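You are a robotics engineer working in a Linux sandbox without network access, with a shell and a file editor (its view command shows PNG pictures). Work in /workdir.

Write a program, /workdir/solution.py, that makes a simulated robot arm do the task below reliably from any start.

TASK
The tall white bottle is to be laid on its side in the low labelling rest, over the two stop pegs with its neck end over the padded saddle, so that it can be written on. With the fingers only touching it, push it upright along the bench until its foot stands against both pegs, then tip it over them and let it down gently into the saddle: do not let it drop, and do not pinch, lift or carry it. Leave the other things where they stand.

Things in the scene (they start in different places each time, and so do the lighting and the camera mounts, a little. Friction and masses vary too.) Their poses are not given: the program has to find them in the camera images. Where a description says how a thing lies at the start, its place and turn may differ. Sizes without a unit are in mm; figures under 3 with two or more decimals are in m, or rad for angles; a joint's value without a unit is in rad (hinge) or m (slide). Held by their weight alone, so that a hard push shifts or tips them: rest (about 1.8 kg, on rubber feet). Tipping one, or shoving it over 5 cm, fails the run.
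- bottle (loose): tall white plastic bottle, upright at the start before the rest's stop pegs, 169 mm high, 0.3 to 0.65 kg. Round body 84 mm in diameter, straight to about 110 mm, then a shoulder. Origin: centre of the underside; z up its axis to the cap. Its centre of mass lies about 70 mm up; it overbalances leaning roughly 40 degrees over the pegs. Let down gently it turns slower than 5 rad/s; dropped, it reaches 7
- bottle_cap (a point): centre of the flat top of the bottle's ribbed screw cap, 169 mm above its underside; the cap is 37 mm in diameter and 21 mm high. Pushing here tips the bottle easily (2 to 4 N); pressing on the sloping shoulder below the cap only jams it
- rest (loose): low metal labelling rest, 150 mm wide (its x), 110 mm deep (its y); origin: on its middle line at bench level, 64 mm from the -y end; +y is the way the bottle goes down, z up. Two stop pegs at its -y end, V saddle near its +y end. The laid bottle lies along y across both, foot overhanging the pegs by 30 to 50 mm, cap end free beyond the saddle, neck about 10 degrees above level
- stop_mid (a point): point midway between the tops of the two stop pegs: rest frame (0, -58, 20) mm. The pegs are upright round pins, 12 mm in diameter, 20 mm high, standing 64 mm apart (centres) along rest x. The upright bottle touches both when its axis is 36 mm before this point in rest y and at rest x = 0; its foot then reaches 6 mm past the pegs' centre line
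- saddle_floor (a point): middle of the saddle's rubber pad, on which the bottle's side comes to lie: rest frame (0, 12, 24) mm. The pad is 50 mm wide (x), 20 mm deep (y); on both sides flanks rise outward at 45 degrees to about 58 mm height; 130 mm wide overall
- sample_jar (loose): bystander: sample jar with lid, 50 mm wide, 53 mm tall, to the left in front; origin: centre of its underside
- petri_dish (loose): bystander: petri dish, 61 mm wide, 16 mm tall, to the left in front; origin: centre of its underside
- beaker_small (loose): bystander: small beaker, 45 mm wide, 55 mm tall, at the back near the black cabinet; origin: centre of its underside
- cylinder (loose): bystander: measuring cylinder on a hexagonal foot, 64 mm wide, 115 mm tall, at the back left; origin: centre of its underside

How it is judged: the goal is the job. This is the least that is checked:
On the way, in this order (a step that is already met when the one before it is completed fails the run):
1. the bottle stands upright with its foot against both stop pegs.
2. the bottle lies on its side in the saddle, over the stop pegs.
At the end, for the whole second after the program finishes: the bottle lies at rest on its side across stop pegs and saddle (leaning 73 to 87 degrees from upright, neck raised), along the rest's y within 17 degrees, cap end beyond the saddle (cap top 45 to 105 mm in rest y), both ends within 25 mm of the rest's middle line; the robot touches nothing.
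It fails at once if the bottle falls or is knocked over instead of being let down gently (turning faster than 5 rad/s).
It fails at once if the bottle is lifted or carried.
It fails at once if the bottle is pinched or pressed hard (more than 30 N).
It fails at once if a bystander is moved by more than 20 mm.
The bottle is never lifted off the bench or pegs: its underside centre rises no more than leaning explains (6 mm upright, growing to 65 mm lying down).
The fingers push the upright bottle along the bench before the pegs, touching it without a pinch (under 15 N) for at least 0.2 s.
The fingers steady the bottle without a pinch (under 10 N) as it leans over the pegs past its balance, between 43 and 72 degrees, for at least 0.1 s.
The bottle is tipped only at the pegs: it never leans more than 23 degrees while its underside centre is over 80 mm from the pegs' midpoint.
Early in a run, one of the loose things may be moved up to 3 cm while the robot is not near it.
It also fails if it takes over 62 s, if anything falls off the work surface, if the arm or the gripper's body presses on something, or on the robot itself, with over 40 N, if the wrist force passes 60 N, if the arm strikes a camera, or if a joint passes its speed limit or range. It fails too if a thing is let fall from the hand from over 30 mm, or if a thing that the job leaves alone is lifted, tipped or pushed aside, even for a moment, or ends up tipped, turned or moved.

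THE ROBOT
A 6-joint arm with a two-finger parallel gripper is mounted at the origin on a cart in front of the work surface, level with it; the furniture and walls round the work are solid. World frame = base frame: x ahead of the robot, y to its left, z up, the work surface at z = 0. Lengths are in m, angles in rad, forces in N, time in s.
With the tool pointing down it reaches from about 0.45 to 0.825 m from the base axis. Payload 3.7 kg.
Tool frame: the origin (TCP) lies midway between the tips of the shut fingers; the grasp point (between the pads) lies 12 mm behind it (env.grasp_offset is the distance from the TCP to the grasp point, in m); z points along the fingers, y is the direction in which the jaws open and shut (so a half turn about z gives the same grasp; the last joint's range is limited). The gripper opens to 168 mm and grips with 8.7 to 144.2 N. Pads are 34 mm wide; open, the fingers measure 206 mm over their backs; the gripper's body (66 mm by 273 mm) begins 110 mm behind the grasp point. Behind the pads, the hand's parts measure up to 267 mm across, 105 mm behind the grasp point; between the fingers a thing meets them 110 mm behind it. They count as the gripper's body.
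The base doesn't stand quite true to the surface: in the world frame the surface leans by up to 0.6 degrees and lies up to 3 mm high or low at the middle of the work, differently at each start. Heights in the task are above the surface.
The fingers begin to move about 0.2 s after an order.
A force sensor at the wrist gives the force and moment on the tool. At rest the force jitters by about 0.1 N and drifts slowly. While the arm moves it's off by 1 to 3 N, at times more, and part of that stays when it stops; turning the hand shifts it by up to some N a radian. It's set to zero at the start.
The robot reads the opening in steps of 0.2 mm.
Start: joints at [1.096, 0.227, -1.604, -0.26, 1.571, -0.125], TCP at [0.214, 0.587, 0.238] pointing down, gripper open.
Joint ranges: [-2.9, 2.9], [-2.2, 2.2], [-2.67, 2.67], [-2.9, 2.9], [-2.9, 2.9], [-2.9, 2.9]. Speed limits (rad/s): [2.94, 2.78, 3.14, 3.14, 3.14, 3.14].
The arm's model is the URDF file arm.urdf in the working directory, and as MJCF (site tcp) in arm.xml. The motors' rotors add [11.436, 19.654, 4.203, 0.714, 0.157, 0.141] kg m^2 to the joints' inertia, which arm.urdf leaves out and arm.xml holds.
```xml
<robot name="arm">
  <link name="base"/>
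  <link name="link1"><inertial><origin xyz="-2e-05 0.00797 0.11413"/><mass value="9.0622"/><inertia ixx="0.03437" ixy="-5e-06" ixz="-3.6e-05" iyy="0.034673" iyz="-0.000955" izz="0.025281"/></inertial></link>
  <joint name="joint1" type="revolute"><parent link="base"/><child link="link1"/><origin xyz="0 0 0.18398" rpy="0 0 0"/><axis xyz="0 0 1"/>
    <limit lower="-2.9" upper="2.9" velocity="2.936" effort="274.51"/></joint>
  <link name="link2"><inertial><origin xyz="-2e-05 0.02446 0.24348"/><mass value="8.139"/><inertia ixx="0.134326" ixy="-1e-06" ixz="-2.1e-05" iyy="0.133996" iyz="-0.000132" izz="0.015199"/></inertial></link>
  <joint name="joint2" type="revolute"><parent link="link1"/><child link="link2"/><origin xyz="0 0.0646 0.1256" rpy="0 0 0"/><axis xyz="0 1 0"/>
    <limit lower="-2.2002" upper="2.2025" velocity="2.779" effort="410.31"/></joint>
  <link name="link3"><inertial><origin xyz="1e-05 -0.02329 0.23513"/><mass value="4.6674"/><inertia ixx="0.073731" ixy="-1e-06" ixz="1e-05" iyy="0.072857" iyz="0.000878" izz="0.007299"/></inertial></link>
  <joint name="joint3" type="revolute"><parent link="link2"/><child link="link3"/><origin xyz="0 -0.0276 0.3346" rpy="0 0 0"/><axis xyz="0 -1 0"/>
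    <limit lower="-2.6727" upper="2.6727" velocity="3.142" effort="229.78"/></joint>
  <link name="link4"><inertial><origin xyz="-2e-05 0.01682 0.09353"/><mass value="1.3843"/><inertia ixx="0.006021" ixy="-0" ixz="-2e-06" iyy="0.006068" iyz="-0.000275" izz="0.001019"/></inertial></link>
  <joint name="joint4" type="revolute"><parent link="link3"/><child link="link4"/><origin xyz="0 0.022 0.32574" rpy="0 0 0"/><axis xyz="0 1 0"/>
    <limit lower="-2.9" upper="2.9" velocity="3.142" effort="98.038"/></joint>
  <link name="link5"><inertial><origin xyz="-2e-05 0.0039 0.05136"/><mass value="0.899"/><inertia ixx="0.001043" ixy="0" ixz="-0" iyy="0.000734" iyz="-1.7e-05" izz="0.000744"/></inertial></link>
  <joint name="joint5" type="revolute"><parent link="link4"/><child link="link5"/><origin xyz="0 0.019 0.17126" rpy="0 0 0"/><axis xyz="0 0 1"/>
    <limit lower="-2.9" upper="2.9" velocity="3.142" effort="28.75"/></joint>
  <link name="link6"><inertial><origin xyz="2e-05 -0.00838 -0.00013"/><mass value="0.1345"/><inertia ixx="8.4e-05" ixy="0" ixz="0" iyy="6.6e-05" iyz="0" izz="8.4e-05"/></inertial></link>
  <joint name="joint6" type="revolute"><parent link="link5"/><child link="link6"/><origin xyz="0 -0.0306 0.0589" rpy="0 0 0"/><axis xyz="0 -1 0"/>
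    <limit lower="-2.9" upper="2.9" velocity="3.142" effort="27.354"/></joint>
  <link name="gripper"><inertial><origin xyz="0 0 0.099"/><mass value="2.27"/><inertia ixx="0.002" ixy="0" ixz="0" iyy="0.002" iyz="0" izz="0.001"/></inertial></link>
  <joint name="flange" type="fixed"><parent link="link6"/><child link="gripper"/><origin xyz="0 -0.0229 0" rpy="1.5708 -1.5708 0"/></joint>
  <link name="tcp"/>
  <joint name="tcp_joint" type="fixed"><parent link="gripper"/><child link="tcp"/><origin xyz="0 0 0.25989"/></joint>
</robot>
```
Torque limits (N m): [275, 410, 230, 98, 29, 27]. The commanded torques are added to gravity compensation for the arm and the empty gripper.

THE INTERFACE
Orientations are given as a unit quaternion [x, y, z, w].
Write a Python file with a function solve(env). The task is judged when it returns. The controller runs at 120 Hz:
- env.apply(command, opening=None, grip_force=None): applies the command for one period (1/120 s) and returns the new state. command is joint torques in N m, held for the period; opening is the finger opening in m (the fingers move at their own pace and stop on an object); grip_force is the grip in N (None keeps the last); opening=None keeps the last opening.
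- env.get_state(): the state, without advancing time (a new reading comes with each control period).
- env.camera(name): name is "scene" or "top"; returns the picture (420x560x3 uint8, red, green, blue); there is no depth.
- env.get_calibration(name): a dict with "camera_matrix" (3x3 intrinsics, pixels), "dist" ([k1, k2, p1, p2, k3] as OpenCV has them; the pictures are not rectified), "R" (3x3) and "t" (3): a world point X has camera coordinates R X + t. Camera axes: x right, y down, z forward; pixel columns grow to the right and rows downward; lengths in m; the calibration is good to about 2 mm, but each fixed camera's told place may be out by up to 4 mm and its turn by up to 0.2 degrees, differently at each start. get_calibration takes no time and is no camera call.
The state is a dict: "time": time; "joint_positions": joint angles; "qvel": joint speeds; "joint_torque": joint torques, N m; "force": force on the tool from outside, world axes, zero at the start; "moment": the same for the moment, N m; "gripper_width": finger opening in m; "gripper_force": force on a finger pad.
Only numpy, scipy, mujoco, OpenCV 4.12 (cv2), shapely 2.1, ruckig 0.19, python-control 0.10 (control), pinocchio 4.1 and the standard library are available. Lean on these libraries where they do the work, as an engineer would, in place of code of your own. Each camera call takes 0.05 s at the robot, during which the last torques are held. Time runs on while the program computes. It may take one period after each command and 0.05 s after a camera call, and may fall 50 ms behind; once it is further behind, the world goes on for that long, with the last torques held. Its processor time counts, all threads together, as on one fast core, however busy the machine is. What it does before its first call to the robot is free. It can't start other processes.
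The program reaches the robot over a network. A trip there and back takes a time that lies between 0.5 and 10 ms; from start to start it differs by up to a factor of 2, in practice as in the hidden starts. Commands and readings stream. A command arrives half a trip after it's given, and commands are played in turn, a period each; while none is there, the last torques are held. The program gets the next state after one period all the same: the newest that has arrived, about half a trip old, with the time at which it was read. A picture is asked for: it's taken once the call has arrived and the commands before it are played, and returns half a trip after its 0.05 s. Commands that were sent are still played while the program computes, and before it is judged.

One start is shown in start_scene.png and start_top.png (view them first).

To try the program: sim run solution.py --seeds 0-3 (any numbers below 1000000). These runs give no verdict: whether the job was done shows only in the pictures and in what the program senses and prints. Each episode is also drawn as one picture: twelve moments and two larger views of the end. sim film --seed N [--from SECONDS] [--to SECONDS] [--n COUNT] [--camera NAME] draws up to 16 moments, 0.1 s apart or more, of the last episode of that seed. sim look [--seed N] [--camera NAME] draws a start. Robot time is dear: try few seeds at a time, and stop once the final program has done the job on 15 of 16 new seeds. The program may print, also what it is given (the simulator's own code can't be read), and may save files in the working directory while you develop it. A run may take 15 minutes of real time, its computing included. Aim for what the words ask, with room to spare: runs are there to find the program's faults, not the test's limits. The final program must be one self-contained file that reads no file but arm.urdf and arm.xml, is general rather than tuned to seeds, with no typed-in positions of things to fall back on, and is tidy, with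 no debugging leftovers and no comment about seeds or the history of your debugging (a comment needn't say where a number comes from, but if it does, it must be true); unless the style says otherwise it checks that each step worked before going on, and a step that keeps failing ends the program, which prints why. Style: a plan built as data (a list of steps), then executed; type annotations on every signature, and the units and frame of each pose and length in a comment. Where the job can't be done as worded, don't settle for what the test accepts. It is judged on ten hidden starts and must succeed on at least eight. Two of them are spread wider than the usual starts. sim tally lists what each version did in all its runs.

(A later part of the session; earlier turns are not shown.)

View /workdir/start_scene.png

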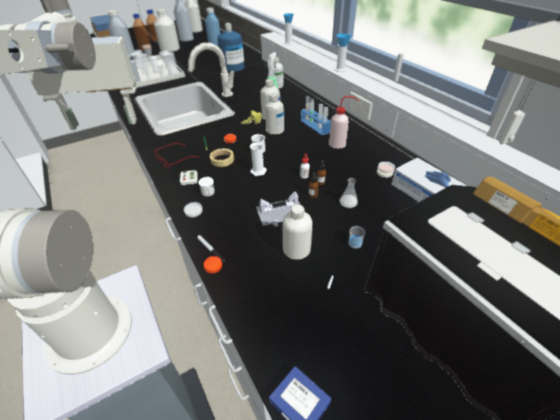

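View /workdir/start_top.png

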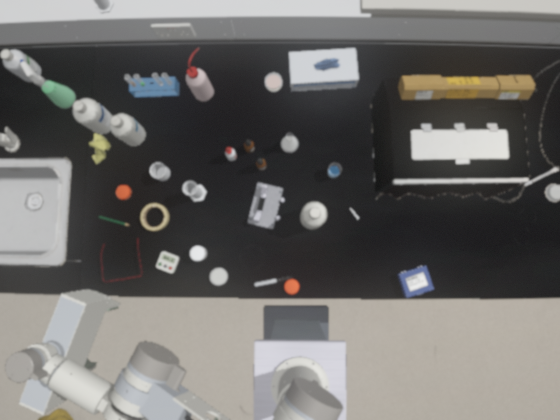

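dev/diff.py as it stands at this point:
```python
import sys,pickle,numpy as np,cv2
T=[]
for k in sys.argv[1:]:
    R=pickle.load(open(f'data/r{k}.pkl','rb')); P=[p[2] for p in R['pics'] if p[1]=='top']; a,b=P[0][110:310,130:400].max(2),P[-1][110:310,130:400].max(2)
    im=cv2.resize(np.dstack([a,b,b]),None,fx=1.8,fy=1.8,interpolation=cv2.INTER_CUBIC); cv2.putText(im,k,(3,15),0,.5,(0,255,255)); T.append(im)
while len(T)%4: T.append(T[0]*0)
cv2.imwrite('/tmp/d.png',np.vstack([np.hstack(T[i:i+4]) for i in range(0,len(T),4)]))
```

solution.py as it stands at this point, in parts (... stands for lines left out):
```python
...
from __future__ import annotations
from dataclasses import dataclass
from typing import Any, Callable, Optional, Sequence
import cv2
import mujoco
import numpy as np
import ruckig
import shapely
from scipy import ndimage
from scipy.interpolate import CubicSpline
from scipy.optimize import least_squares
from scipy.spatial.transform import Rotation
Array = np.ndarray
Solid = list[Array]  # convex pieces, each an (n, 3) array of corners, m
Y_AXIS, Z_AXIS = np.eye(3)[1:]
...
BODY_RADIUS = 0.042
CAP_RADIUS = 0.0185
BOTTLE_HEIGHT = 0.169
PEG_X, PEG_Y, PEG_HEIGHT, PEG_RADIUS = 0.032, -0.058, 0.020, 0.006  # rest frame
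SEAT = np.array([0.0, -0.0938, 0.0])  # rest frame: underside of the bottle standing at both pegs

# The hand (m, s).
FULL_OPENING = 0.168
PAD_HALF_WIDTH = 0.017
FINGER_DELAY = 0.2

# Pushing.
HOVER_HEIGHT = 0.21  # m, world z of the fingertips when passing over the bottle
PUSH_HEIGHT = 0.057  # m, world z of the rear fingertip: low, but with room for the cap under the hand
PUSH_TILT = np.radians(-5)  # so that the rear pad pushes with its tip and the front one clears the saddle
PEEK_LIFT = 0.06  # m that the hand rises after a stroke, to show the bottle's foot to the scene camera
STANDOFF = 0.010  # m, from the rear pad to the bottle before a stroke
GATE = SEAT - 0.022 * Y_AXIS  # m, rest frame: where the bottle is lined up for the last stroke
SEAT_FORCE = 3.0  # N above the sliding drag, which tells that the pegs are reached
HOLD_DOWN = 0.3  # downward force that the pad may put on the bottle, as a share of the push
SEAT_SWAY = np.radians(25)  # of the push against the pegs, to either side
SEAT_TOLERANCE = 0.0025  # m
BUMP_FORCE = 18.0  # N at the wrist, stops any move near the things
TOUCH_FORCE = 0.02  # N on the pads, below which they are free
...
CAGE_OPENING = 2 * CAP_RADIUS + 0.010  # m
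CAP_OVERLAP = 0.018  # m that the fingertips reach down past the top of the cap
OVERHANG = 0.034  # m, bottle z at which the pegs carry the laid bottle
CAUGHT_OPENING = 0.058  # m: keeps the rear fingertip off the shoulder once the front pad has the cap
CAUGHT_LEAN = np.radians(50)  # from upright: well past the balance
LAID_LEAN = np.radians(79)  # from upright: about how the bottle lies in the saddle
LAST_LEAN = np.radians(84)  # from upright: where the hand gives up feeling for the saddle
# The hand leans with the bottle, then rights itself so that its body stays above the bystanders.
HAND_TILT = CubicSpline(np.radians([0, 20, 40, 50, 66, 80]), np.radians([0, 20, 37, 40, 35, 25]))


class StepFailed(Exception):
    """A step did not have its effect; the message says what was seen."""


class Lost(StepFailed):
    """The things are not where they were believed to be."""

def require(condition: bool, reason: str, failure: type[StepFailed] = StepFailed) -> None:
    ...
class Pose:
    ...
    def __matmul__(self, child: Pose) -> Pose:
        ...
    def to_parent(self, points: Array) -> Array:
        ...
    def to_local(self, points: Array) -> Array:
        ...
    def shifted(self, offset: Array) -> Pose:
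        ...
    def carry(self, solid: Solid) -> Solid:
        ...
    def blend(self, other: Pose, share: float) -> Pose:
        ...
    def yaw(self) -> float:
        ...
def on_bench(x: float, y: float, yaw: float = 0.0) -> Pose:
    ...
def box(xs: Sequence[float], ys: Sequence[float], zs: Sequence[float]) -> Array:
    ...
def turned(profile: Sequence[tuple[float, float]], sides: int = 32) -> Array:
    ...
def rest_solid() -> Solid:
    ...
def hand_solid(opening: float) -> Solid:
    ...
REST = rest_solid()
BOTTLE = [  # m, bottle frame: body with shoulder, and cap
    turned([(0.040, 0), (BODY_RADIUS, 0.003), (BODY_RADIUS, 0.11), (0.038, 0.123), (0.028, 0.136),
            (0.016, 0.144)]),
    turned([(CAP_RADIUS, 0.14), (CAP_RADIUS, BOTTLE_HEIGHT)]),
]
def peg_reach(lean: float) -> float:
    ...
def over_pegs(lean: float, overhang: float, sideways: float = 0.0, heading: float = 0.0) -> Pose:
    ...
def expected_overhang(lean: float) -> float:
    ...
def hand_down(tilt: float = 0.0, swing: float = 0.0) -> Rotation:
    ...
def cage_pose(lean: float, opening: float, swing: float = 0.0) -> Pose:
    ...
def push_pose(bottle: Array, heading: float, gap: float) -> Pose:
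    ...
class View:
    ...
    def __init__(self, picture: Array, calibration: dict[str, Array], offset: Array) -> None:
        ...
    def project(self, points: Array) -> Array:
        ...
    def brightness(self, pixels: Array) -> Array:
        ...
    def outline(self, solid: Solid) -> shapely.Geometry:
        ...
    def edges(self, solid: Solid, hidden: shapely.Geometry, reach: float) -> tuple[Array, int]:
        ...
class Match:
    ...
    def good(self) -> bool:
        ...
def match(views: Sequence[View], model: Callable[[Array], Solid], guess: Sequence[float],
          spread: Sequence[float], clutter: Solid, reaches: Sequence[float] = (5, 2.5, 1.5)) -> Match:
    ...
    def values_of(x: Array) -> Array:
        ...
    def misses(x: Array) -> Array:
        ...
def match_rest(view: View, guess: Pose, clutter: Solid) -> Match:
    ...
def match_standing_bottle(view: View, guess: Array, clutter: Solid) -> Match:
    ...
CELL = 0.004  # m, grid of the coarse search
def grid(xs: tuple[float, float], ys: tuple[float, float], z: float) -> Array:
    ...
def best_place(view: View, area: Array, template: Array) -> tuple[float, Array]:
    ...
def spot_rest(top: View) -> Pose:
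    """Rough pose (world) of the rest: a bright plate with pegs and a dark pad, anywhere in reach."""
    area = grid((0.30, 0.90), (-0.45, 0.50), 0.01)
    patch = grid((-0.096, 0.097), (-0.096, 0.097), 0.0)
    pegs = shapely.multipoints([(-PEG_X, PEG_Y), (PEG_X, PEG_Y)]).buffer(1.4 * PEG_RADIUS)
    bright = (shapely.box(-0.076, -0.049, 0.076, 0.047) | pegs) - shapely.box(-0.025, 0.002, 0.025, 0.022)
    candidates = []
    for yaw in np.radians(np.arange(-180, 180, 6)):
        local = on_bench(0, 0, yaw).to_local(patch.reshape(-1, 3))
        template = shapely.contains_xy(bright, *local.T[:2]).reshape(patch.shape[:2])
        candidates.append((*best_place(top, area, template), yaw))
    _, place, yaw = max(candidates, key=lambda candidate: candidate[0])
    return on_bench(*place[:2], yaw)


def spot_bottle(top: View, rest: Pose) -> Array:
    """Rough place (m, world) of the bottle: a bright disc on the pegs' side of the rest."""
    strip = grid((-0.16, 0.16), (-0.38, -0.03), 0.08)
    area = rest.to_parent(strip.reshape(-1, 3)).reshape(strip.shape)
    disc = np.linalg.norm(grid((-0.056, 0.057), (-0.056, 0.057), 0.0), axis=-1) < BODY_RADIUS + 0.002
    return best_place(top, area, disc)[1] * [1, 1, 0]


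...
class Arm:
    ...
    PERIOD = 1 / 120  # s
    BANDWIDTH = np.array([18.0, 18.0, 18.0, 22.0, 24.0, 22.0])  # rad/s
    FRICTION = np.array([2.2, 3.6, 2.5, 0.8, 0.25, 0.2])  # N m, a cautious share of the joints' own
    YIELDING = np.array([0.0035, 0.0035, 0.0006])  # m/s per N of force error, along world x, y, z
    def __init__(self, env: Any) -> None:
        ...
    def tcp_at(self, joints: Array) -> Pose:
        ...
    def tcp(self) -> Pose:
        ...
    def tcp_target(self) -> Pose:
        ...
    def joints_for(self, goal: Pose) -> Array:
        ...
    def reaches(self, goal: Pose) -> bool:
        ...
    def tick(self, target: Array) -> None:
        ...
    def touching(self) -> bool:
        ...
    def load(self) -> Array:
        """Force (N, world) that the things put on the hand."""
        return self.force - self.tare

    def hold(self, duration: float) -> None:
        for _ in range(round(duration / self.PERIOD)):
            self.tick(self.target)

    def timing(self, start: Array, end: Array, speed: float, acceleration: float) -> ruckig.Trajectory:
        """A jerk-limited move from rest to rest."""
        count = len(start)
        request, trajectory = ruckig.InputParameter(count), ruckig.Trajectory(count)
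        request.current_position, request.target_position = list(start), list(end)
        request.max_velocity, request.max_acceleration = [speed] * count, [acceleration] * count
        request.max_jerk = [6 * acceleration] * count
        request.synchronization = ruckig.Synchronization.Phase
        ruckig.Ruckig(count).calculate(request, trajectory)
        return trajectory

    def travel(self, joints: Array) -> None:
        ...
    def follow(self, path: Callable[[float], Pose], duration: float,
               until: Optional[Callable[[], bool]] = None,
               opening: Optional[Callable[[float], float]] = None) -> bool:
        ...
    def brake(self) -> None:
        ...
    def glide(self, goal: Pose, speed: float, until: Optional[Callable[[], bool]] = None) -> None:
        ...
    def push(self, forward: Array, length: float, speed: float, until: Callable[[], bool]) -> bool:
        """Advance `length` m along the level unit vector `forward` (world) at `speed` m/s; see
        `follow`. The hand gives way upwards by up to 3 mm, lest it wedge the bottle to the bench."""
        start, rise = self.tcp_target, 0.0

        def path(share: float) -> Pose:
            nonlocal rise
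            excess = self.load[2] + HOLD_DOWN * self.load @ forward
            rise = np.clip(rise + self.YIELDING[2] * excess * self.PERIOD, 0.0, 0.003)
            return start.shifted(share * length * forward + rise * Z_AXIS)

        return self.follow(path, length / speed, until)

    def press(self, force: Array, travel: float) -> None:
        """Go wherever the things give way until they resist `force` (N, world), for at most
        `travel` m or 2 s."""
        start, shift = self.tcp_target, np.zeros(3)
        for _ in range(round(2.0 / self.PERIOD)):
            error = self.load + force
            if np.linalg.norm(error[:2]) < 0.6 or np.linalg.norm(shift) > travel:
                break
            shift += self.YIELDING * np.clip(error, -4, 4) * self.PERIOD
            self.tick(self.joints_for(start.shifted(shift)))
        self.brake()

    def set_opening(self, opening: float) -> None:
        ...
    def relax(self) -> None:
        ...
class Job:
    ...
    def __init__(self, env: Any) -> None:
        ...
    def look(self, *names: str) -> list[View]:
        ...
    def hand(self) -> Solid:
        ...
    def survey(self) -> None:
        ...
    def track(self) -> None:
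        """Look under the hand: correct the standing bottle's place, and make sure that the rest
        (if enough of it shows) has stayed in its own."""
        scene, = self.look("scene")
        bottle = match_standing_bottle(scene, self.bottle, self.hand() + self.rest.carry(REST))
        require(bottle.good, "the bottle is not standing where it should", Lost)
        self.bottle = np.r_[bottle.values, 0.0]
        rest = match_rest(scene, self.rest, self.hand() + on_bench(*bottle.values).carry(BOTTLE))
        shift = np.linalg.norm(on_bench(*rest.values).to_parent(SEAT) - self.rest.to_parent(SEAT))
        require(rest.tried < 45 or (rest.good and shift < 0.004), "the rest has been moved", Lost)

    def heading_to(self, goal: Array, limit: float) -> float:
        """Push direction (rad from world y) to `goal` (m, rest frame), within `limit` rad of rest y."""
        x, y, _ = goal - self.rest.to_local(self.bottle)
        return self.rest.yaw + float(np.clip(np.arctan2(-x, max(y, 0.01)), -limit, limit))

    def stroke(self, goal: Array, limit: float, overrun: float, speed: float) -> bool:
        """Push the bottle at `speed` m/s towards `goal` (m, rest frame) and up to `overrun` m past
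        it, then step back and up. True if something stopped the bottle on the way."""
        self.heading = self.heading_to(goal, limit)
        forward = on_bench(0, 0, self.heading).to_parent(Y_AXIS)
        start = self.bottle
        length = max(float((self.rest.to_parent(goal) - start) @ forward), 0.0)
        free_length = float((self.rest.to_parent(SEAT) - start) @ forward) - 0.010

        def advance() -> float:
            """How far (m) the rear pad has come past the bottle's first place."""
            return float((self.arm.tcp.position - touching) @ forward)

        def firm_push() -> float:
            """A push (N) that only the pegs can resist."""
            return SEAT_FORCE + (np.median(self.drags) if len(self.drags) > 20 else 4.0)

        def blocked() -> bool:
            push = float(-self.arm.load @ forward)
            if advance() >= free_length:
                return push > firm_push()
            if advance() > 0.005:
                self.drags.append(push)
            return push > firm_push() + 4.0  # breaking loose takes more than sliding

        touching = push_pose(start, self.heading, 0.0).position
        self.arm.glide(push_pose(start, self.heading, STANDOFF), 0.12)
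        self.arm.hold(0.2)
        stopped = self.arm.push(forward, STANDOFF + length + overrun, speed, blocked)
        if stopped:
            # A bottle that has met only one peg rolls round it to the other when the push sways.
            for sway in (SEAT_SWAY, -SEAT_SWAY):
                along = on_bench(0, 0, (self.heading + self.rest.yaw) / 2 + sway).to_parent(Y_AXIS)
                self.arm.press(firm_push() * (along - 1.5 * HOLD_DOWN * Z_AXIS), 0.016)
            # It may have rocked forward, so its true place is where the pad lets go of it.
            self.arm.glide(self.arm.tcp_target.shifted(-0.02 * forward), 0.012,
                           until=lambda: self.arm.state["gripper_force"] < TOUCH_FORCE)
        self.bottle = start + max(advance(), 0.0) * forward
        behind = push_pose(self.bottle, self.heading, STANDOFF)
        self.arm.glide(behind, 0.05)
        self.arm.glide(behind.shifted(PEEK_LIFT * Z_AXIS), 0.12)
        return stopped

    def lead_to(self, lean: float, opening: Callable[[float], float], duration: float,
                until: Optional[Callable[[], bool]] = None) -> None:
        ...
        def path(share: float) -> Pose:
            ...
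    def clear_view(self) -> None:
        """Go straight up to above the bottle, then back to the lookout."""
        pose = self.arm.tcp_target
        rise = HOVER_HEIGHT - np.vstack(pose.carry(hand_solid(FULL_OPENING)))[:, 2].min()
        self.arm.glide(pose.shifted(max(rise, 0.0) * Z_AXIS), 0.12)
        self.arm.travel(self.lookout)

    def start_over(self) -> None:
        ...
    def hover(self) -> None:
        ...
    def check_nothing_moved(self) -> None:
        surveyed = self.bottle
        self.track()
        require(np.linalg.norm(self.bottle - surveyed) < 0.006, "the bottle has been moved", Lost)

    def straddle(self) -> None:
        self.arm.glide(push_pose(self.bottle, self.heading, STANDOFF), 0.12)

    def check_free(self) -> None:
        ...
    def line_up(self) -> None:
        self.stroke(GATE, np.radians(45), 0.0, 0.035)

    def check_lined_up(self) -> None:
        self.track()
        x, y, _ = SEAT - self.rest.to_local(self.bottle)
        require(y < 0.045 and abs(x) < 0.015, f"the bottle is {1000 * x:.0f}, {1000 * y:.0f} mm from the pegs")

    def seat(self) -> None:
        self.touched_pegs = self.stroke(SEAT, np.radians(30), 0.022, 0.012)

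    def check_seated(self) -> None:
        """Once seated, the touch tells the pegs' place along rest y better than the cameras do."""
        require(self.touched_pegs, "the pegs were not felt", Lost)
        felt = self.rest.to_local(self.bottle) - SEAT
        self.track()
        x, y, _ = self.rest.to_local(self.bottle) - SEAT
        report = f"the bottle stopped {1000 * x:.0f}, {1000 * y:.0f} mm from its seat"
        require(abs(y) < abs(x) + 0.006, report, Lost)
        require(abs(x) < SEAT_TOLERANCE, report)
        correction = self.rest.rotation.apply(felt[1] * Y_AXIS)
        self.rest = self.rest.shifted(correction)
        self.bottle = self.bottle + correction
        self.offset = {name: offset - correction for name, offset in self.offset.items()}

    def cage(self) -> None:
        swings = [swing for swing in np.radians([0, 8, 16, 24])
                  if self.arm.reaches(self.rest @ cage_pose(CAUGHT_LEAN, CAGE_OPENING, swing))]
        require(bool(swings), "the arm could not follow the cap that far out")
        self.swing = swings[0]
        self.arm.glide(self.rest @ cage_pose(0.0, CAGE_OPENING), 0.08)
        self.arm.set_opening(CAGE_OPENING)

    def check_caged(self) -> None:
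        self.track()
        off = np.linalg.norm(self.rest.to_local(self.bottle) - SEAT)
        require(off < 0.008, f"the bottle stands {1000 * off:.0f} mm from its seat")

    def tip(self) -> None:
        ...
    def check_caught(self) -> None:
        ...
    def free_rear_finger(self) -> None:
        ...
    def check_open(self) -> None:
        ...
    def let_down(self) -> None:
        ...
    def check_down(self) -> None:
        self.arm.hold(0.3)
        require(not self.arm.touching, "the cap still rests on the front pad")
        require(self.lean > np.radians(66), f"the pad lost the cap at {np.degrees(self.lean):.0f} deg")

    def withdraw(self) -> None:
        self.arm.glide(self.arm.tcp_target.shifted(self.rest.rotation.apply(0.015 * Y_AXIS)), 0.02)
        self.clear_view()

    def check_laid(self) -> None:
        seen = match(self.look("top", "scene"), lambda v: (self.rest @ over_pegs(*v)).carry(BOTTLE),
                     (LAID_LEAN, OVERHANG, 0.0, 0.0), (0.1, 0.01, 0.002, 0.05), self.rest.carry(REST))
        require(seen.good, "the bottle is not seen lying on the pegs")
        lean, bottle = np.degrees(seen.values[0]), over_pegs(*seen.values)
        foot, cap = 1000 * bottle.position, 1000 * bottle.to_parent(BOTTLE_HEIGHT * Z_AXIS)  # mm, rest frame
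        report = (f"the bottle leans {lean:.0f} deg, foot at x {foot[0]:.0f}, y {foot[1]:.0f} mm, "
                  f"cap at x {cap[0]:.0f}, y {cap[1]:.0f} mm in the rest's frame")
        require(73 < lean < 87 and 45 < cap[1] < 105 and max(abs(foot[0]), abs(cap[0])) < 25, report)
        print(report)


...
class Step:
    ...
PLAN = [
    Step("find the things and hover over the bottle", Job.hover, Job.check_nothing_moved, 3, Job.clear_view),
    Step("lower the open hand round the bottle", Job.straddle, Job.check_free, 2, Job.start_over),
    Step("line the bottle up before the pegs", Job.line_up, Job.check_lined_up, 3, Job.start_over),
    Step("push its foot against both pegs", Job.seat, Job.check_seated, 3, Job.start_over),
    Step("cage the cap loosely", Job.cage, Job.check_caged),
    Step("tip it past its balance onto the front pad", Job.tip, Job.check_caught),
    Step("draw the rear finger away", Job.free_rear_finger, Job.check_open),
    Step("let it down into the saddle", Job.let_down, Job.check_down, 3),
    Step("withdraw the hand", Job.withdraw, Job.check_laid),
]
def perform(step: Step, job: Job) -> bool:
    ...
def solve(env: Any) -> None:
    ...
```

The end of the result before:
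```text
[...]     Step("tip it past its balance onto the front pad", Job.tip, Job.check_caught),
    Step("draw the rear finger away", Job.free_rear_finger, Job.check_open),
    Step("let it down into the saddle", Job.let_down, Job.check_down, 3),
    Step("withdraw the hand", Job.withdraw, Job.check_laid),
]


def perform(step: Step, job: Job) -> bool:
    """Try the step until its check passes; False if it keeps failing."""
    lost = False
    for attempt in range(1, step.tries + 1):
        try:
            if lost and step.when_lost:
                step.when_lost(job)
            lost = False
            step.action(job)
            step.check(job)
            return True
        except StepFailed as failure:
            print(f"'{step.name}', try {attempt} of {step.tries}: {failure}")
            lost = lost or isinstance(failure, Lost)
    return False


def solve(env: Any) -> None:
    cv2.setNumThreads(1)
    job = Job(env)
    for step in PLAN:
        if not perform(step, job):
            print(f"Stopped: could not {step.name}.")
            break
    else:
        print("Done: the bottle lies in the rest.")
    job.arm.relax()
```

```bash
cd /workdir; python - <<'E'
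s=open('solution.py').read()
def rep(a,b,n=1):
    global s
    assert s.count(a)==n,(s.count(a),a); s=s.replace(a,b)
a=s.index("# Pushing.\n"); b=s.index("class StepFailed")
s=s[:a]+'''# Moving and feeling.
FREE_SPEED = 0.12  # m/s, near the things but clear of them
SLIDE_SPEED = 0.035  # m/s, with the bottle on the pad
CREEP_SPEED = 0.012  # m/s, feeling for a contact or its end
BUMP_FORCE = 18.0  # N at the wrist: stops any straight move or arc
TOUCH_FORCE = 0.02  # N on the pads, below which they are free

# Pushing.
HOVER_HEIGHT = 0.21  # m, world z of the fingertips when passing over the bottle
PUSH_HEIGHT = 0.057  # m, world z of the rear fingertip: low, but with room for the cap under the hand
PUSH_TILT = np.radians(-5)  # the rear pad pushes with its tip, and the front one clears the saddle
PEEK_LIFT = 0.06  # m, world z: the hand's rise after a stroke, to show the bottle to the scene camera
STANDOFF = 0.010  # m along the push, from the rear pad to the bottle before a stroke
GATE = SEAT - 0.022 * Y_AXIS  # m, rest frame: where the bottle is lined up for the last stroke
GATE_TOLERANCE = (0.015, 0.045)  # m, rest x and y from the seat, within which it counts as lined up
HOLD_DOWN = 0.3  # downward force that the pad may put on the bottle, as a share of the push
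SEAT_FORCE = 3.0  # N above the sliding drag, which tells that the pegs are reached
SEAT_OVERRUN = 0.022  # m along the push: how far past the seen seat the hand feels for the pegs
SEAT_SWAY = np.radians(25)  # of the push against the pegs, to either side
SWAY_TRAVEL = 0.016  # m that the pad may move in one sway
SEAT_TOLERANCE = 0.0025  # m, rest x
MOVED = 0.006  # m, world: a thing seen this far from its place is taken to have been moved

# Tipping. Leans are the bottle's, from upright.
CAGE_OPENING = 2 * CAP_RADIUS + 0.010  # m
CAUGHT_OPENING = 0.058  # m: keeps the rear fingertip off the shoulder once the front pad has the cap
CAP_OVERLAP = 0.018  # m, tool z: how far the fingertips reach past the top of the cap
OVERHANG = 0.034  # m, bottle z at which the pegs carry the laid bottle
CAP_CLEARANCE = 0.015  # m, rest y: takes the front fingertip out from under the laid cap
CAUGHT_LEAN = np.radians(50)  # well past the balance
LAID_LEAN = np.radians(79)  # about how it lies in the saddle
LAST_LEAN = np.radians(84)  # where the hand gives up feeling for the saddle
# Hand tilt by lean (rad): it goes with the bottle, then rights itself to stay above the bystanders.
HAND_TILT = CubicSpline(np.radians([0, 20, 40, 50, 66, 80]), np.radians([0, 20, 37, 40, 35, 25]))


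'''+s[b:]
rep("self.heading, STANDOFF), 0.12)","self.heading, STANDOFF), FREE_SPEED)",2)
rep("Z_AXIS), 0.12)","Z_AXIS), FREE_SPEED)",2)
rep("HOLD_DOWN * Z_AXIS), 0.016)","HOLD_DOWN * Z_AXIS), SWAY_TRAVEL)")
rep("shifted(-0.02 * forward), 0.012,","shifted(-SEAT_OVERRUN * forward), CREEP_SPEED,")
rep("self.arm.glide(behind, 0.05)","self.arm.glide(behind, SLIDE_SPEED)")
rep("np.radians(45), 0.0, 0.035)","np.radians(45), 0.0, SLIDE_SPEED)")
rep("np.radians(30), 0.022, 0.012)","np.radians(30), SEAT_OVERRUN, CREEP_SPEED)")
rep("self.bottle - surveyed) < 0.006","self.bottle - surveyed) < MOVED")
rep("abs(y) < abs(x) + 0.006","abs(y) < abs(x) + MOVED")
rep('''        require(rest.tried < 45 or (rest.good and shift < 0.004), "the rest has been moved", Lost)''',
'''        require(rest.tried < 45 or (rest.good and shift < 0.004), "the rest has been moved", Lost)  # m''')
rep('''        shift = np.linalg.norm(on_bench(*rest.values).to_parent(SEAT) - self.rest.to_parent(SEAT))
        require(rest.tried < 45 or (rest.good and shift < 0.004), "the rest has been moved", Lost)  # m''',
'''        shift = np.linalg.norm(on_bench(*rest.values).to_parent(SEAT) - self.rest.to_parent(SEAT))  # m
        require(rest.tried < 45 or (rest.good and shift < 0.004), "the rest has been moved", Lost)''')
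rep('''        x, y, _ = SEAT - self.rest.to_local(self.bottle)
        require(y < 0.045 and abs(x) < 0.015, f"the bottle is {1000 * x:.0f}, {1000 * y:.0f} mm from the pegs")''',
'''        off = (self.rest.to_local(self.bottle) - SEAT)[:2]  # m, rest frame
        require(np.all(np.abs(off) < GATE_TOLERANCE), f"the bottle is {np.round(1000 * off)} mm from its seat")''')
rep("        x, y, _ = goal - self.rest.to_local(self.bottle)\n","        x, y, _ = goal - self.rest.to_local(self.bottle)  # m, rest frame\n")
rep("        forward = on_bench(0, 0, self.heading).to_parent(Y_AXIS)\n        start = self.bottle\n","        forward = on_bench(0, 0, self.heading).to_parent(Y_AXIS)  # world\n        start = self.bottle  # m, world; the lengths below are in m from here, along the push\n")
rep("@ forward) - 0.010\n","@ forward) - 0.010  # surely short of the pegs\n        tcp_at_touch = push_pose(start, self.heading, 0.0).position  # m, world\n")
rep("        touching = push_pose(start, self.heading, 0.0).position\n","")
rep("self.arm.tcp.position - touching","self.arm.tcp.position - tcp_at_touch")
rep("        felt = self.rest.to_local(self.bottle) - SEAT\n","        felt = self.rest.to_local(self.bottle) - SEAT  # m, rest frame\n")
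rep("        x, y, _ = self.rest.to_local(self.bottle) - SEAT\n","        x, y, _ = self.rest.to_local(self.bottle) - SEAT  # m, rest frame, as seen\n")
rep('''report = f"the bottle stopped {1000 * x:.0f}, {1000 * y:.0f} mm from its seat"''','''report = f"the bottle stopped {1000 * x:.1f}, {1000 * y:.1f} mm from its seat at the pegs"''')
rep("        correction = self.rest.rotation.apply(felt[1] * Y_AXIS)\n","        print(report)\n        correction = self.rest.rotation.apply(felt[1] * Y_AXIS)  # m, world\n")
rep("cage_pose(0.0, CAGE_OPENING), 0.08)","cage_pose(0.0, CAGE_OPENING), FREE_SPEED)")
rep("        off = np.linalg.norm(self.rest.to_local(self.bottle) - SEAT)\n        require(off < 0.008,","        off = np.linalg.norm(self.rest.to_local(self.bottle) - SEAT)  # m\n        require(off < SEAT_TOLERANCE + MOVED,")
rep('''        require(self.lean > np.radians(66), f"the pad lost the cap at {np.degrees(self.lean):.0f} deg")
''','''        report = f"the weight came off the pad at a lean of about {np.degrees(self.lean):.0f} deg"
        require(self.lean > np.radians(66), report)
        print(report)
''')
rep("self.rest.rotation.apply(0.015 * Y_AXIS)), 0.02)","self.rest.rotation.apply(CAP_CLEARANCE * Y_AXIS)), SLIDE_SPEED)")
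rep("hand_solid(FULL_OPENING)))[:, 2].min()\n","hand_solid(FULL_OPENING)))[:, 2].min()  # m\n")
rep('''    def check_laid(self) -> None:
''','''    def check_laid(self) -> None:
        """Measure the laid bottle with both cameras; the fitted values are those of `over_pegs`."""
''')
rep('''    def cage(self) -> None:
''','''    def cage(self) -> None:
        """Put the fingers either side of the cap. A rest far out is reached by a swing of the hand."""
''')
rep('''    def timing(self, start: Array, end: Array, speed: float, acceleration: float) -> ruckig.Trajectory:
        """A jerk-limited move from rest to rest."""''','''    @staticmethod
    def timing(start: Array, end: Array, speed: float, acceleration: float) -> ruckig.Trajectory:
        """A jerk-limited move between standstills; the limits are per s and s^2 in the points' unit."""''')
rep("    area = grid((0.30, 0.90), (-0.45, 0.50), 0.01)\n    patch = grid((-0.096, 0.097), (-0.096, 0.097), 0.0)\n","    area = grid((0.30, 0.90), (-0.45, 0.50), 0.01)  # m, world\n    patch = grid((-0.096, 0.097), (-0.096, 0.097), 0.0)  # m; the shapes below are in m, rest frame\n")
rep("(-0.38, -0.03), 0.08)\n","(-0.38, -0.03), 0.08)  # m, rest frame\n")
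rep("< BODY_RADIUS + 0.002\n","< BODY_RADIUS + 0.002  # m\n")
rep("        start, rise = self.tcp_target, 0.0\n","        start, rise = self.tcp_target, 0.0  # world; m\n")
rep("        start, shift = self.tcp_target, np.zeros(3)\n","        start, shift = self.tcp_target, np.zeros(3)  # world; m\n")
open('solution.py','w').write(s)
E
awk 'length>118{print FILENAME": "FNR}' solution.py; python -m pyflakes solution.py 2>&1 | head -3; md5sum solution.py; sim run solution.py --seeds 2000-2003
```

```text
b101f50dce6917eaa5b0627b2d398825  solution.py
seed 2000: ran (39.13 s, 0.19 s of it while the program computed)
  peaks (forces smoothed over 0.04 s; joint_speed as a share of its limit): {'wrist_N': 5.98, 'joint_speed': 0.41}
  printed:
    the bottle stopped -0.1, 0.6 mm from its seat at the pegs
    the weight came off the pad at a lean of about 76 deg
    the bottle leans 77 deg, foot at x -2, y -99 mm, cap at x 8, y 66 mm in the rest's frame
    Done: the bottle lies in the rest.
seed 2001: ran (40.73 s, 0.19 s of it while the program computed)
  peaks (forces smoothed over 0.04 s; joint_speed as a share of its limit): {'wrist_N': 9.67, 'joint_speed': 0.41}
  printed:
    the bottle stopped 0.0, 1.6 mm from its seat at the pegs
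    the weight came off the pad at a lean of about 80 deg
    the bottle leans 78 deg, foot at x -1, y -97 mm, cap at x 2, y 68 mm in the rest's frame
    Done: the bottle lies in the rest.
seed 2002: ran (39.65 s, 0.19 s of it while the program computed)
  peaks (forces smoothed over 0.04 s; joint_speed as a share of its limit): {'wrist_N': 8.26, 'joint_speed': 0.41}
  printed:
    the bottle stopped 0.3, 1.5 mm from its seat at the pegs
    the weight came off the pad at a lean of about 78 deg
    the bottle leans 78 deg, foot at x 1, y -98 mm, cap at x -3, y 66 mm in the rest's frame
    Done: the bottle lies in the rest.
seed 2003: ran (41.72 s, 0.18 s of it while the program computed)
  peaks (forces smoothed over 0.04 s; joint_speed as a share of its limit): {'wrist_N': 11.94, 'joint_speed': 0.41}
  printed:
    the bottle stopped 0.2, -0.7 mm from its seat at the pegs
    the weight came off the pad at a lean of about 80 deg
    the bottle leans 77 deg, foot at x -1, y -99 mm, cap at x 2, y 66 mm in the rest's frame
    Done: the bottle lies in the rest.
seed 2000 drawn, picture: /workdir/pics/film_30_2000.png
seed 2001 drawn, picture: /workdir/pics/film_30_2001.png
seed 2002 drawn, picture: /workdir/pics/film_30_2002.png
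seed 2003 drawn, picture: /workdir/pics/film_30_2003.png
4 run
```

View /workdir/pics/film_30_2003.png

```bash
cd /workdir; sim run solution.py --seeds 2004-2009 | grep -v drawn
```

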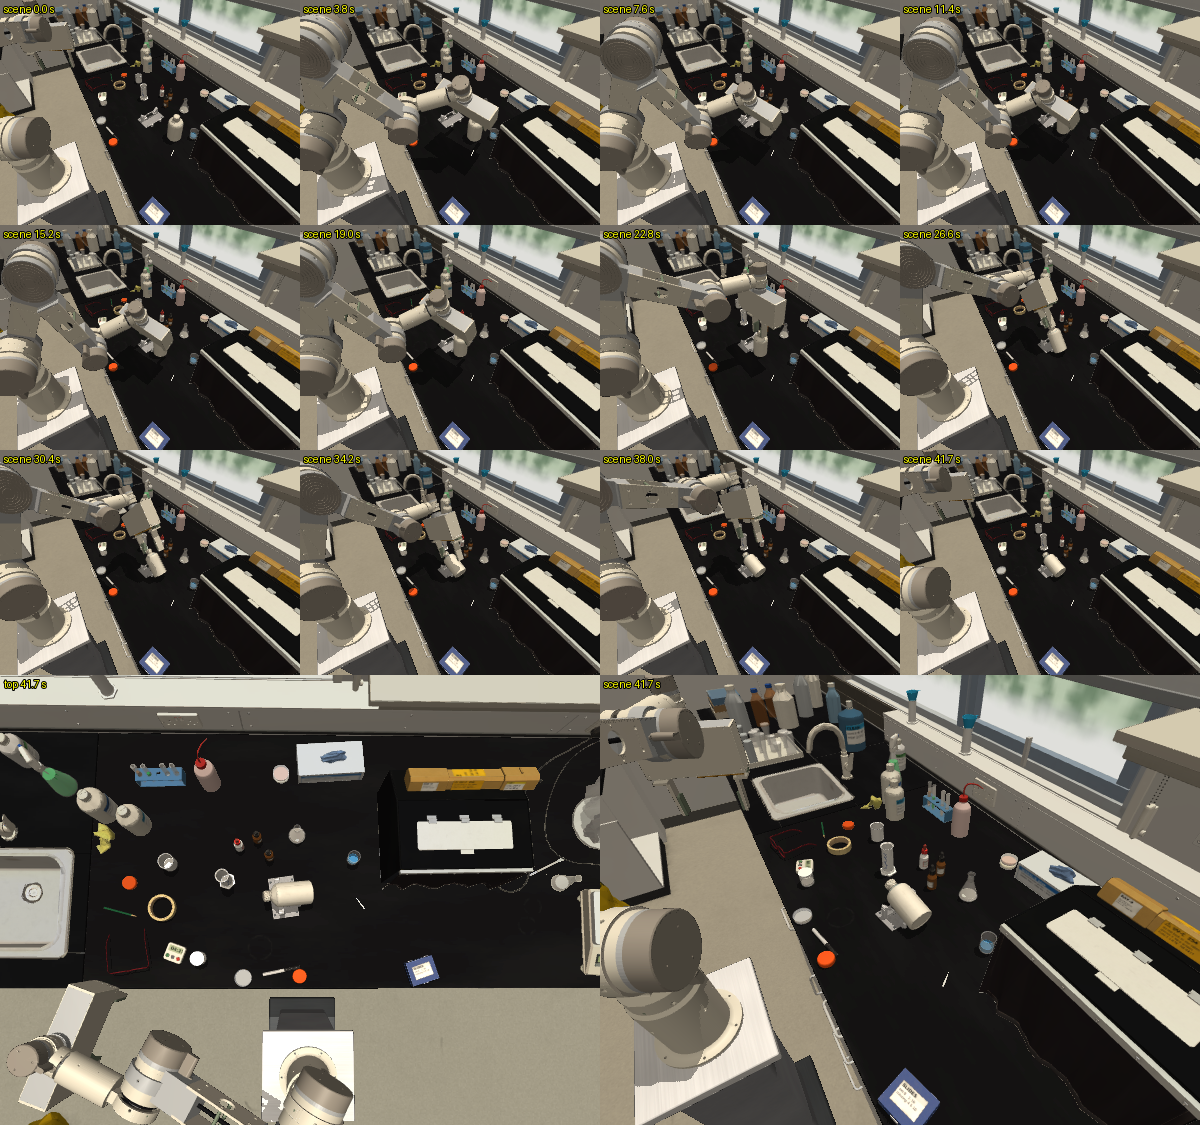

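```text
seed 2004: ran (39.96 s, 0.21 s of it while the program computed)
  peaks (forces smoothed over 0.04 s; joint_speed as a share of its limit): {'wrist_N': 6.93, 'joint_speed': 0.41}
  printed:
    the bottle stopped -0.1, 1.1 mm from its seat at the pegs
    the weight came off the pad at a lean of about 77 deg
    the bottle leans 77 deg, foot at x 0, y -97 mm, cap at x 2, y 67 mm in the rest's frame
    Done: the bottle lies in the rest.
seed 2005: ran (39.43 s, 0.19 s of it while the program computed)
  peaks (forces smoothed over 0.04 s; joint_speed as a share of its limit): {'wrist_N': 8.82, 'joint_speed': 0.41}
  printed:
    the bottle stopped -1.6, -0.4 mm from its seat at the pegs
    the weight came off the pad at a lean of about 78 deg
    the bottle leans 78 deg, foot at x -2, y -101 mm, cap at x 3, y 64 mm in the rest's frame
    Done: the bottle lies in the rest.
seed 2006: ran (38.43 s, 0.18 s of it while the program computed)
  peaks (forces smoothed over 0.04 s; joint_speed as a share of its limit): {'wrist_N': 8.91, 'joint_speed': 0.41}
  printed:
    the bottle stopped -0.1, 2.0 mm from its seat at the pegs
    the weight came off the pad at a lean of about 78 deg
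    the bottle leans 77 deg, foot at x -1, y -100 mm, cap at x 4, y 65 mm in the rest's frame
    Done: the bottle lies in the rest.
seed 2007: ran (39.75 s, 0.19 s of it while the program computed)
  peaks (forces smoothed over 0.04 s; joint_speed as a share of its limit): {'wrist_N': 8.32, 'joint_speed': 0.41}
  printed:
    the bottle stopped -1.1, -0.0 mm from its seat at the pegs
    the weight came off the pad at a lean of about 78 deg
    the bottle leans 76 deg, foot at x -2, y -100 mm, cap at x 3, y 65 mm in the rest's frame
    Done: the bottle lies in the rest.
seed 2008: ran (39.5 s, 0.19 s of it while the program computed)
  peaks (forces smoothed over 0.04 s; joint_speed as a share of its limit): {'wrist_N': 6.43, 'joint_speed': 0.41}
  printed:
    the bottle stopped 0.6, 0.7 mm from its seat at the pegs
    the weight came off the pad at a lean of about 76 deg
    the bottle leans 78 deg, foot at x -2, y -102 mm, cap at x 8, y 63 mm in the rest's frame
    Done: the bottle lies in the rest.
seed 2009: ran (39.7 s, 0.19 s of it while the program computed)
  peaks (forces smoothed over 0.04 s; joint_speed as a share of its limit): {'wrist_N': 7.71, 'joint_speed': 0.41}
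  printed:
    the bottle stopped -0.2, 0.7 mm from its seat at the pegs
    the weight came off the pad at a lean of about 78 deg
    the bottle leans 79 deg, foot at x 0, y -98 mm, cap at x -0, y 68 mm in the rest's frame
    Done: the bottle lies in the rest.
6 run
```

```bash
cd /workdir; sim run solution.py --seeds 2010-2015 | grep -v drawn; for s in $(seq 2000 2015); do sim film --seed $s --n 2 --camera top; done | tail -2; python -c "
import cv2,glob; f=sorted(glob.glob('pics/part_*_2015.png'))[-1]; print(f,cv2.imread(f).shape)"; cp pics/part_*_2015.png /tmp/z.png
```

View /tmp/z.png

```text
seed 2010: ran (40.07 s, 0.23 s of it while the program computed)
  peaks (forces smoothed over 0.04 s; joint_speed as a share of its limit): {'wrist_N': 8.61, 'joint_speed': 0.41}
  printed:
    the bottle stopped 1.5, -0.6 mm from its seat at the pegs
    the weight came off the pad at a lean of about 79 deg
    the bottle leans 78 deg, foot at x -0, y -99 mm, cap at x 1, y 66 mm in the rest's frame
    Done: the bottle lies in the rest.
seed 2011: ran (39.21 s, 0.23 s of it while the program computed)
  peaks (forces smoothed over 0.04 s; joint_speed as a share of its limit): {'wrist_N': 7.31, 'joint_speed': 0.41}
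  printed:
    the bottle stopped -0.3, -0.4 mm from its seat at the pegs
    the weight came off the pad at a lean of about 78 deg
    the bottle leans 78 deg, foot at x 1, y -99 mm, cap at x -2, y 66 mm in the rest's frame
    Done: the bottle lies in the rest.
seed 2012: ran (38.53 s, 0.24 s of it while the program computed)
  peaks (forces smoothed over 0.04 s; joint_speed as a share of its limit): {'wrist_N': 7.18, 'joint_speed': 0.41}
  printed:
    the bottle stopped 0.4, 1.8 mm from its seat at the pegs
    the weight came off the pad at a lean of about 78 deg
    the bottle leans 78 deg, foot at x -2, y -98 mm, cap at x 8, y 67 mm in the rest's frame
    Done: the bottle lies in the rest.
seed 2013: ran (39.94 s, 0.18 s of it while the program computed)
  peaks (forces smoothed over 0.04 s; joint_speed as a share of its limit): {'wrist_N': 6.58, 'joint_speed': 0.41}
  printed:
    the bottle stopped -0.3, -1.0 mm from its seat at the pegs
    the weight came off the pad at a lean of about 77 deg
    the bottle leans 78 deg, foot at x 0, y -99 mm, cap at x 3, y 66 mm in the rest's frame
    Done: the bottle lies in the rest.
seed 2014: ran (39.54 s, 0.23 s of it while the program computed)
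  peaks (forces smoothed over 0.04 s; joint_speed as a share of its limit): {'wrist_N': 9.87, 'joint_speed': 0.41}
  printed:
    the bottle stopped -1.0, 1.3 mm from its seat at the pegs
    the weight came off the pad at a lean of about 78 deg
    the bottle leans 78 deg, foot at x -0, y -98 mm, cap at x -1, y 67 mm in the rest's frame
    Done: the bottle lies in the rest.
seed 2015: ran (40.79 s, 0.2 s of it while the program computed)
  peaks (forces smoothed over 0.04 s; joint_speed as a share of its limit): {'wrist_N': 8.0, 'joint_speed': 0.41}
  printed:
    the bottle stopped -0.3, 1.5 mm from its seat at the pegs
    the weight came off the pad at a lean of about 80 deg
    the bottle leans 78 deg, foot at x 1, y -98 mm, cap at x -2, y 68 mm in the rest's frame
    Done: the bottle lies in the rest.
6 run
picture: /workdir/pics/part_16_2014.png
picture: /workdir/pics/part_17_2015.png
pics/part_17_2015.png (450, 1200, 3)
```

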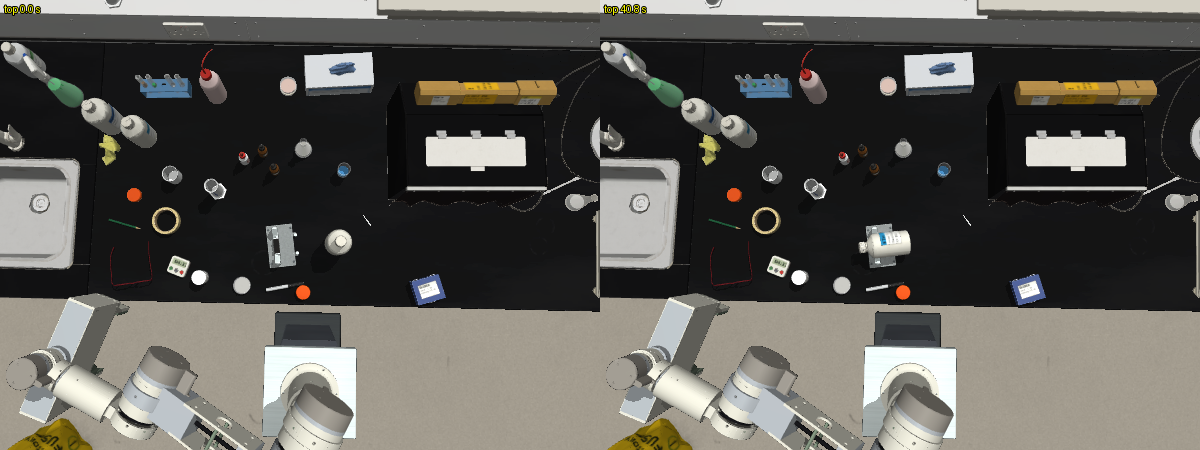

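```bash
cd /workdir; python - <<'E'
import cv2,glob,numpy as np
T=[]
for s in range(2000,2016):
    im=cv2.imread(glob.glob(f'pics/part_*_{s}.png')[0]).max(2); a,b=im[130:320,160:420],im[130:320,760:1020]
    o=cv2.resize(np.dstack([a,b,b]),None,fx=1.8,fy=1.8,interpolation=cv2.INTER_CUBIC); cv2.putText(o,str(s),(3,15),0,.5,(0,255,255)); T.append(o)
cv2.imwrite('/tmp/d.png',np.vstack([np.hstack(T[i:i+4]) for i in range(0,16,4)]))
E
md5sum solution.py; sim tally | tail -40; grep -n -i -e seed -e debug solution.py
```

View /tmp/d.png

```text
b101f50dce6917eaa5b0627b2d398825  solution.py
version 1, dev/grab.py: 1 runs, on seeds 0; peak wrist force 0 N, highest fall 0 mm, largest shift of a thing to be left alone 0 mm
version 2, dev/grab.py: 11 runs, on seeds 1-11; peak wrist force 0 N, highest fall 0 mm, largest shift of a thing to be left alone 0 mm
version 3, dev/probe.py: 1 runs, on seeds 0; peak wrist force 2 N, highest fall 0 mm, largest shift of a thing to be left alone 0 mm
version 4, dev/traced.py: 1 runs, on seeds 1; peak wrist force 10 N, highest fall 0 mm, largest shift of a thing to be left alone 0 mm
version 5, dev/traced.py: 3 runs, on seeds 106,112,141; peak wrist force 10 N, highest fall 0 mm, largest shift of a thing to be left alone 0 mm
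version 6, dev/traced.py: 4 runs, on seeds 107,117,138,141; peak wrist force 13 N, highest fall 0 mm, largest shift of a thing to be left alone 0 mm
version 7, dev/fault.py: 1 runs, on seeds 100; peak wrist force 10 N, highest fall 0 mm, largest shift of a thing to be left alone 0 mm
version 8, dev/fault.py: 1 runs, on seeds 115; peak wrist force 8 N, highest fall 0 mm, largest shift of a thing to be left alone 0 mm
version 9, dev/fault.py: 1 runs, on seeds 115; peak wrist force 6 N, highest fall 0 mm, largest shift of a thing to be left alone 0 mm
version 10, dev/fault.py: 1 runs, on seeds 138; peak wrist force 12 N, highest fall 0 mm, largest shift of a thing to be left alone 0 mm
version 11, dev/fault.py: 1 runs, on seeds 138; peak wrist force 12 N, highest fall 0 mm, largest shift of a thing to be left alone 0 mm
version 12, solution.py as it stands: 16 runs, on seeds 2000-2015; peak wrist force 12 N, highest fall 0 mm, largest shift of a thing to be left alone 0 mm
```

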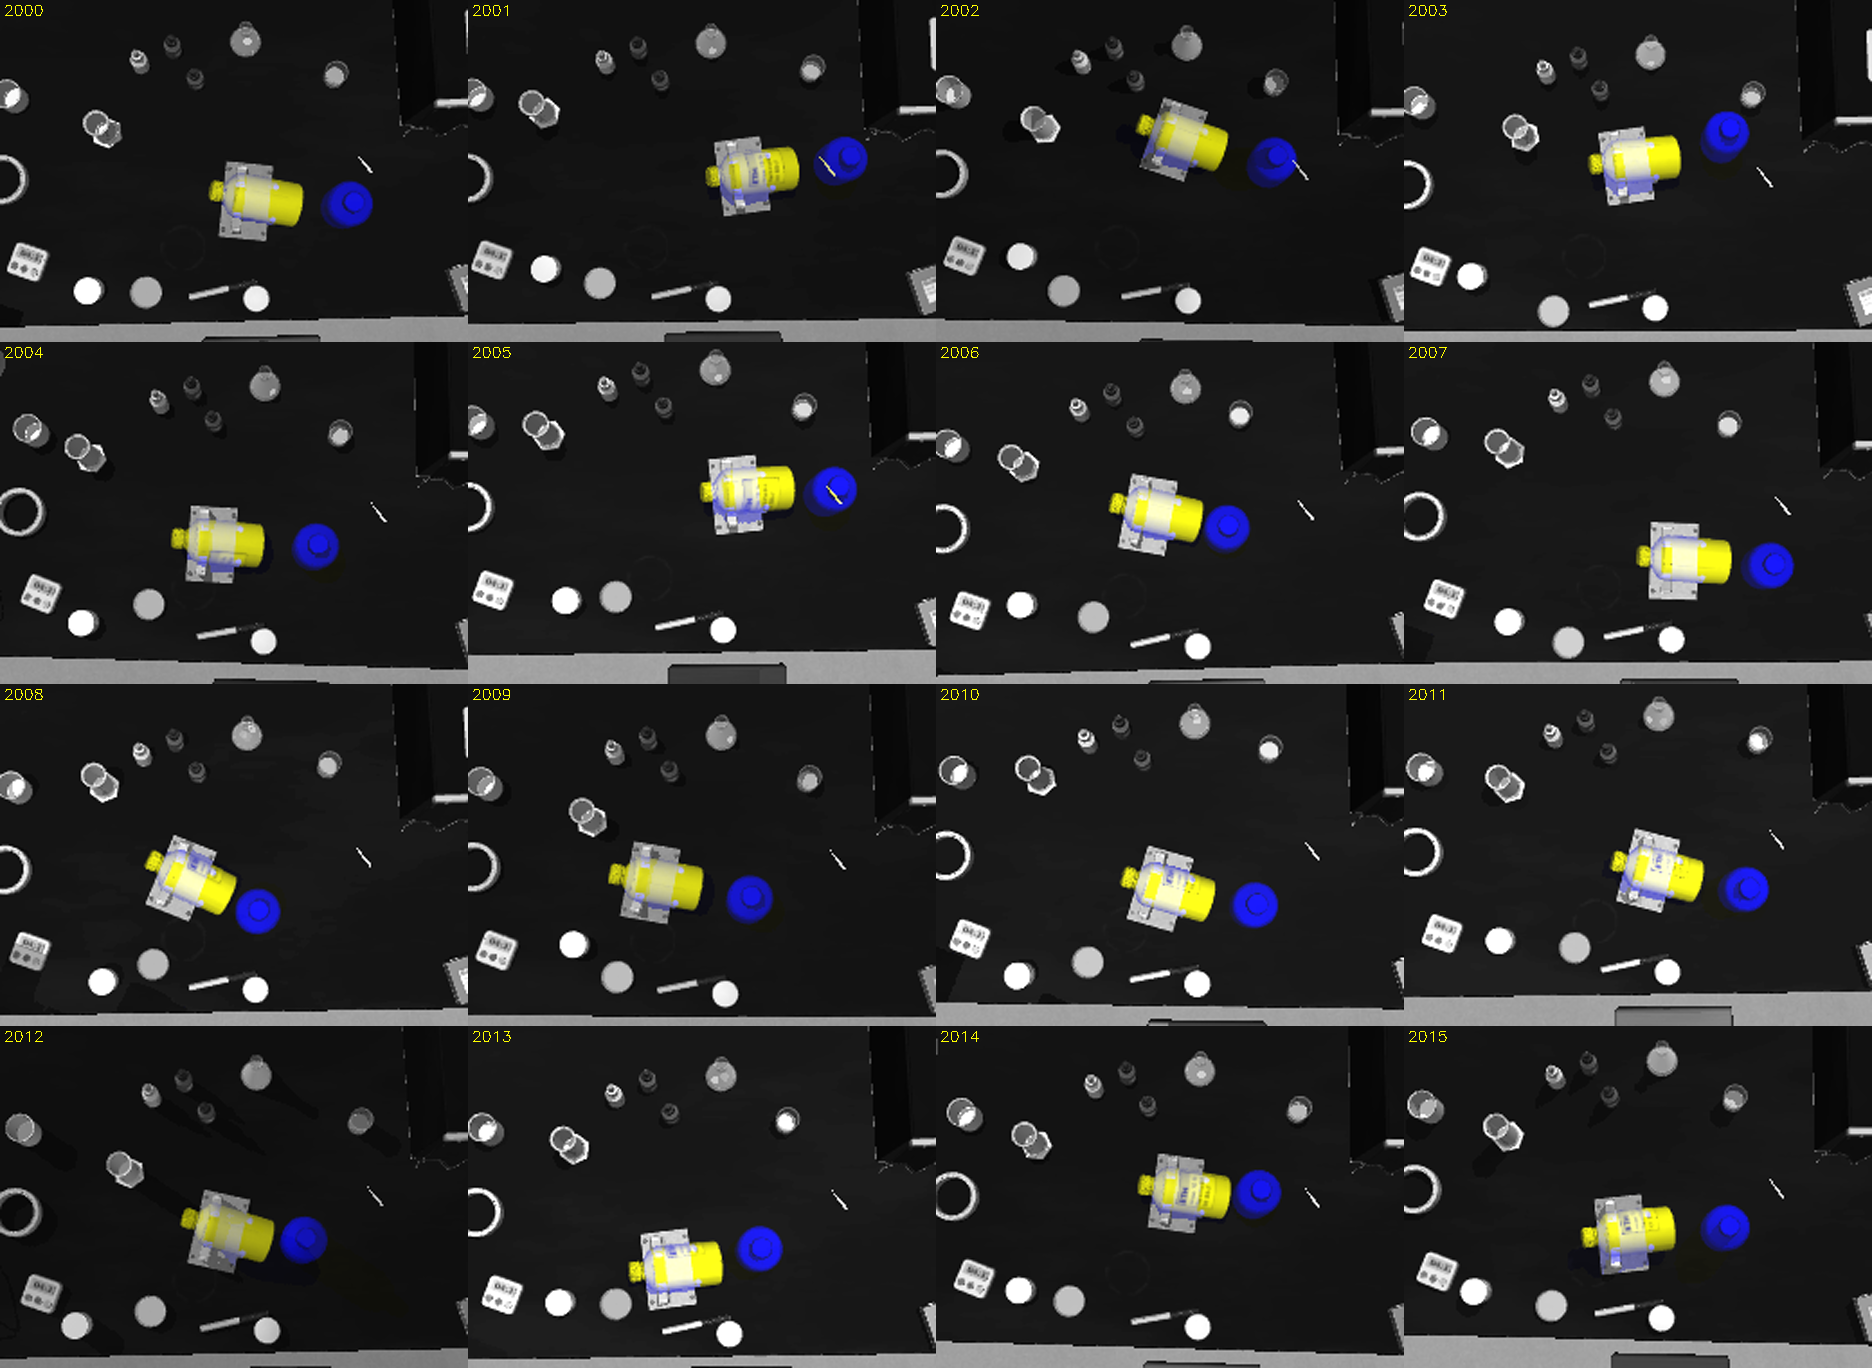

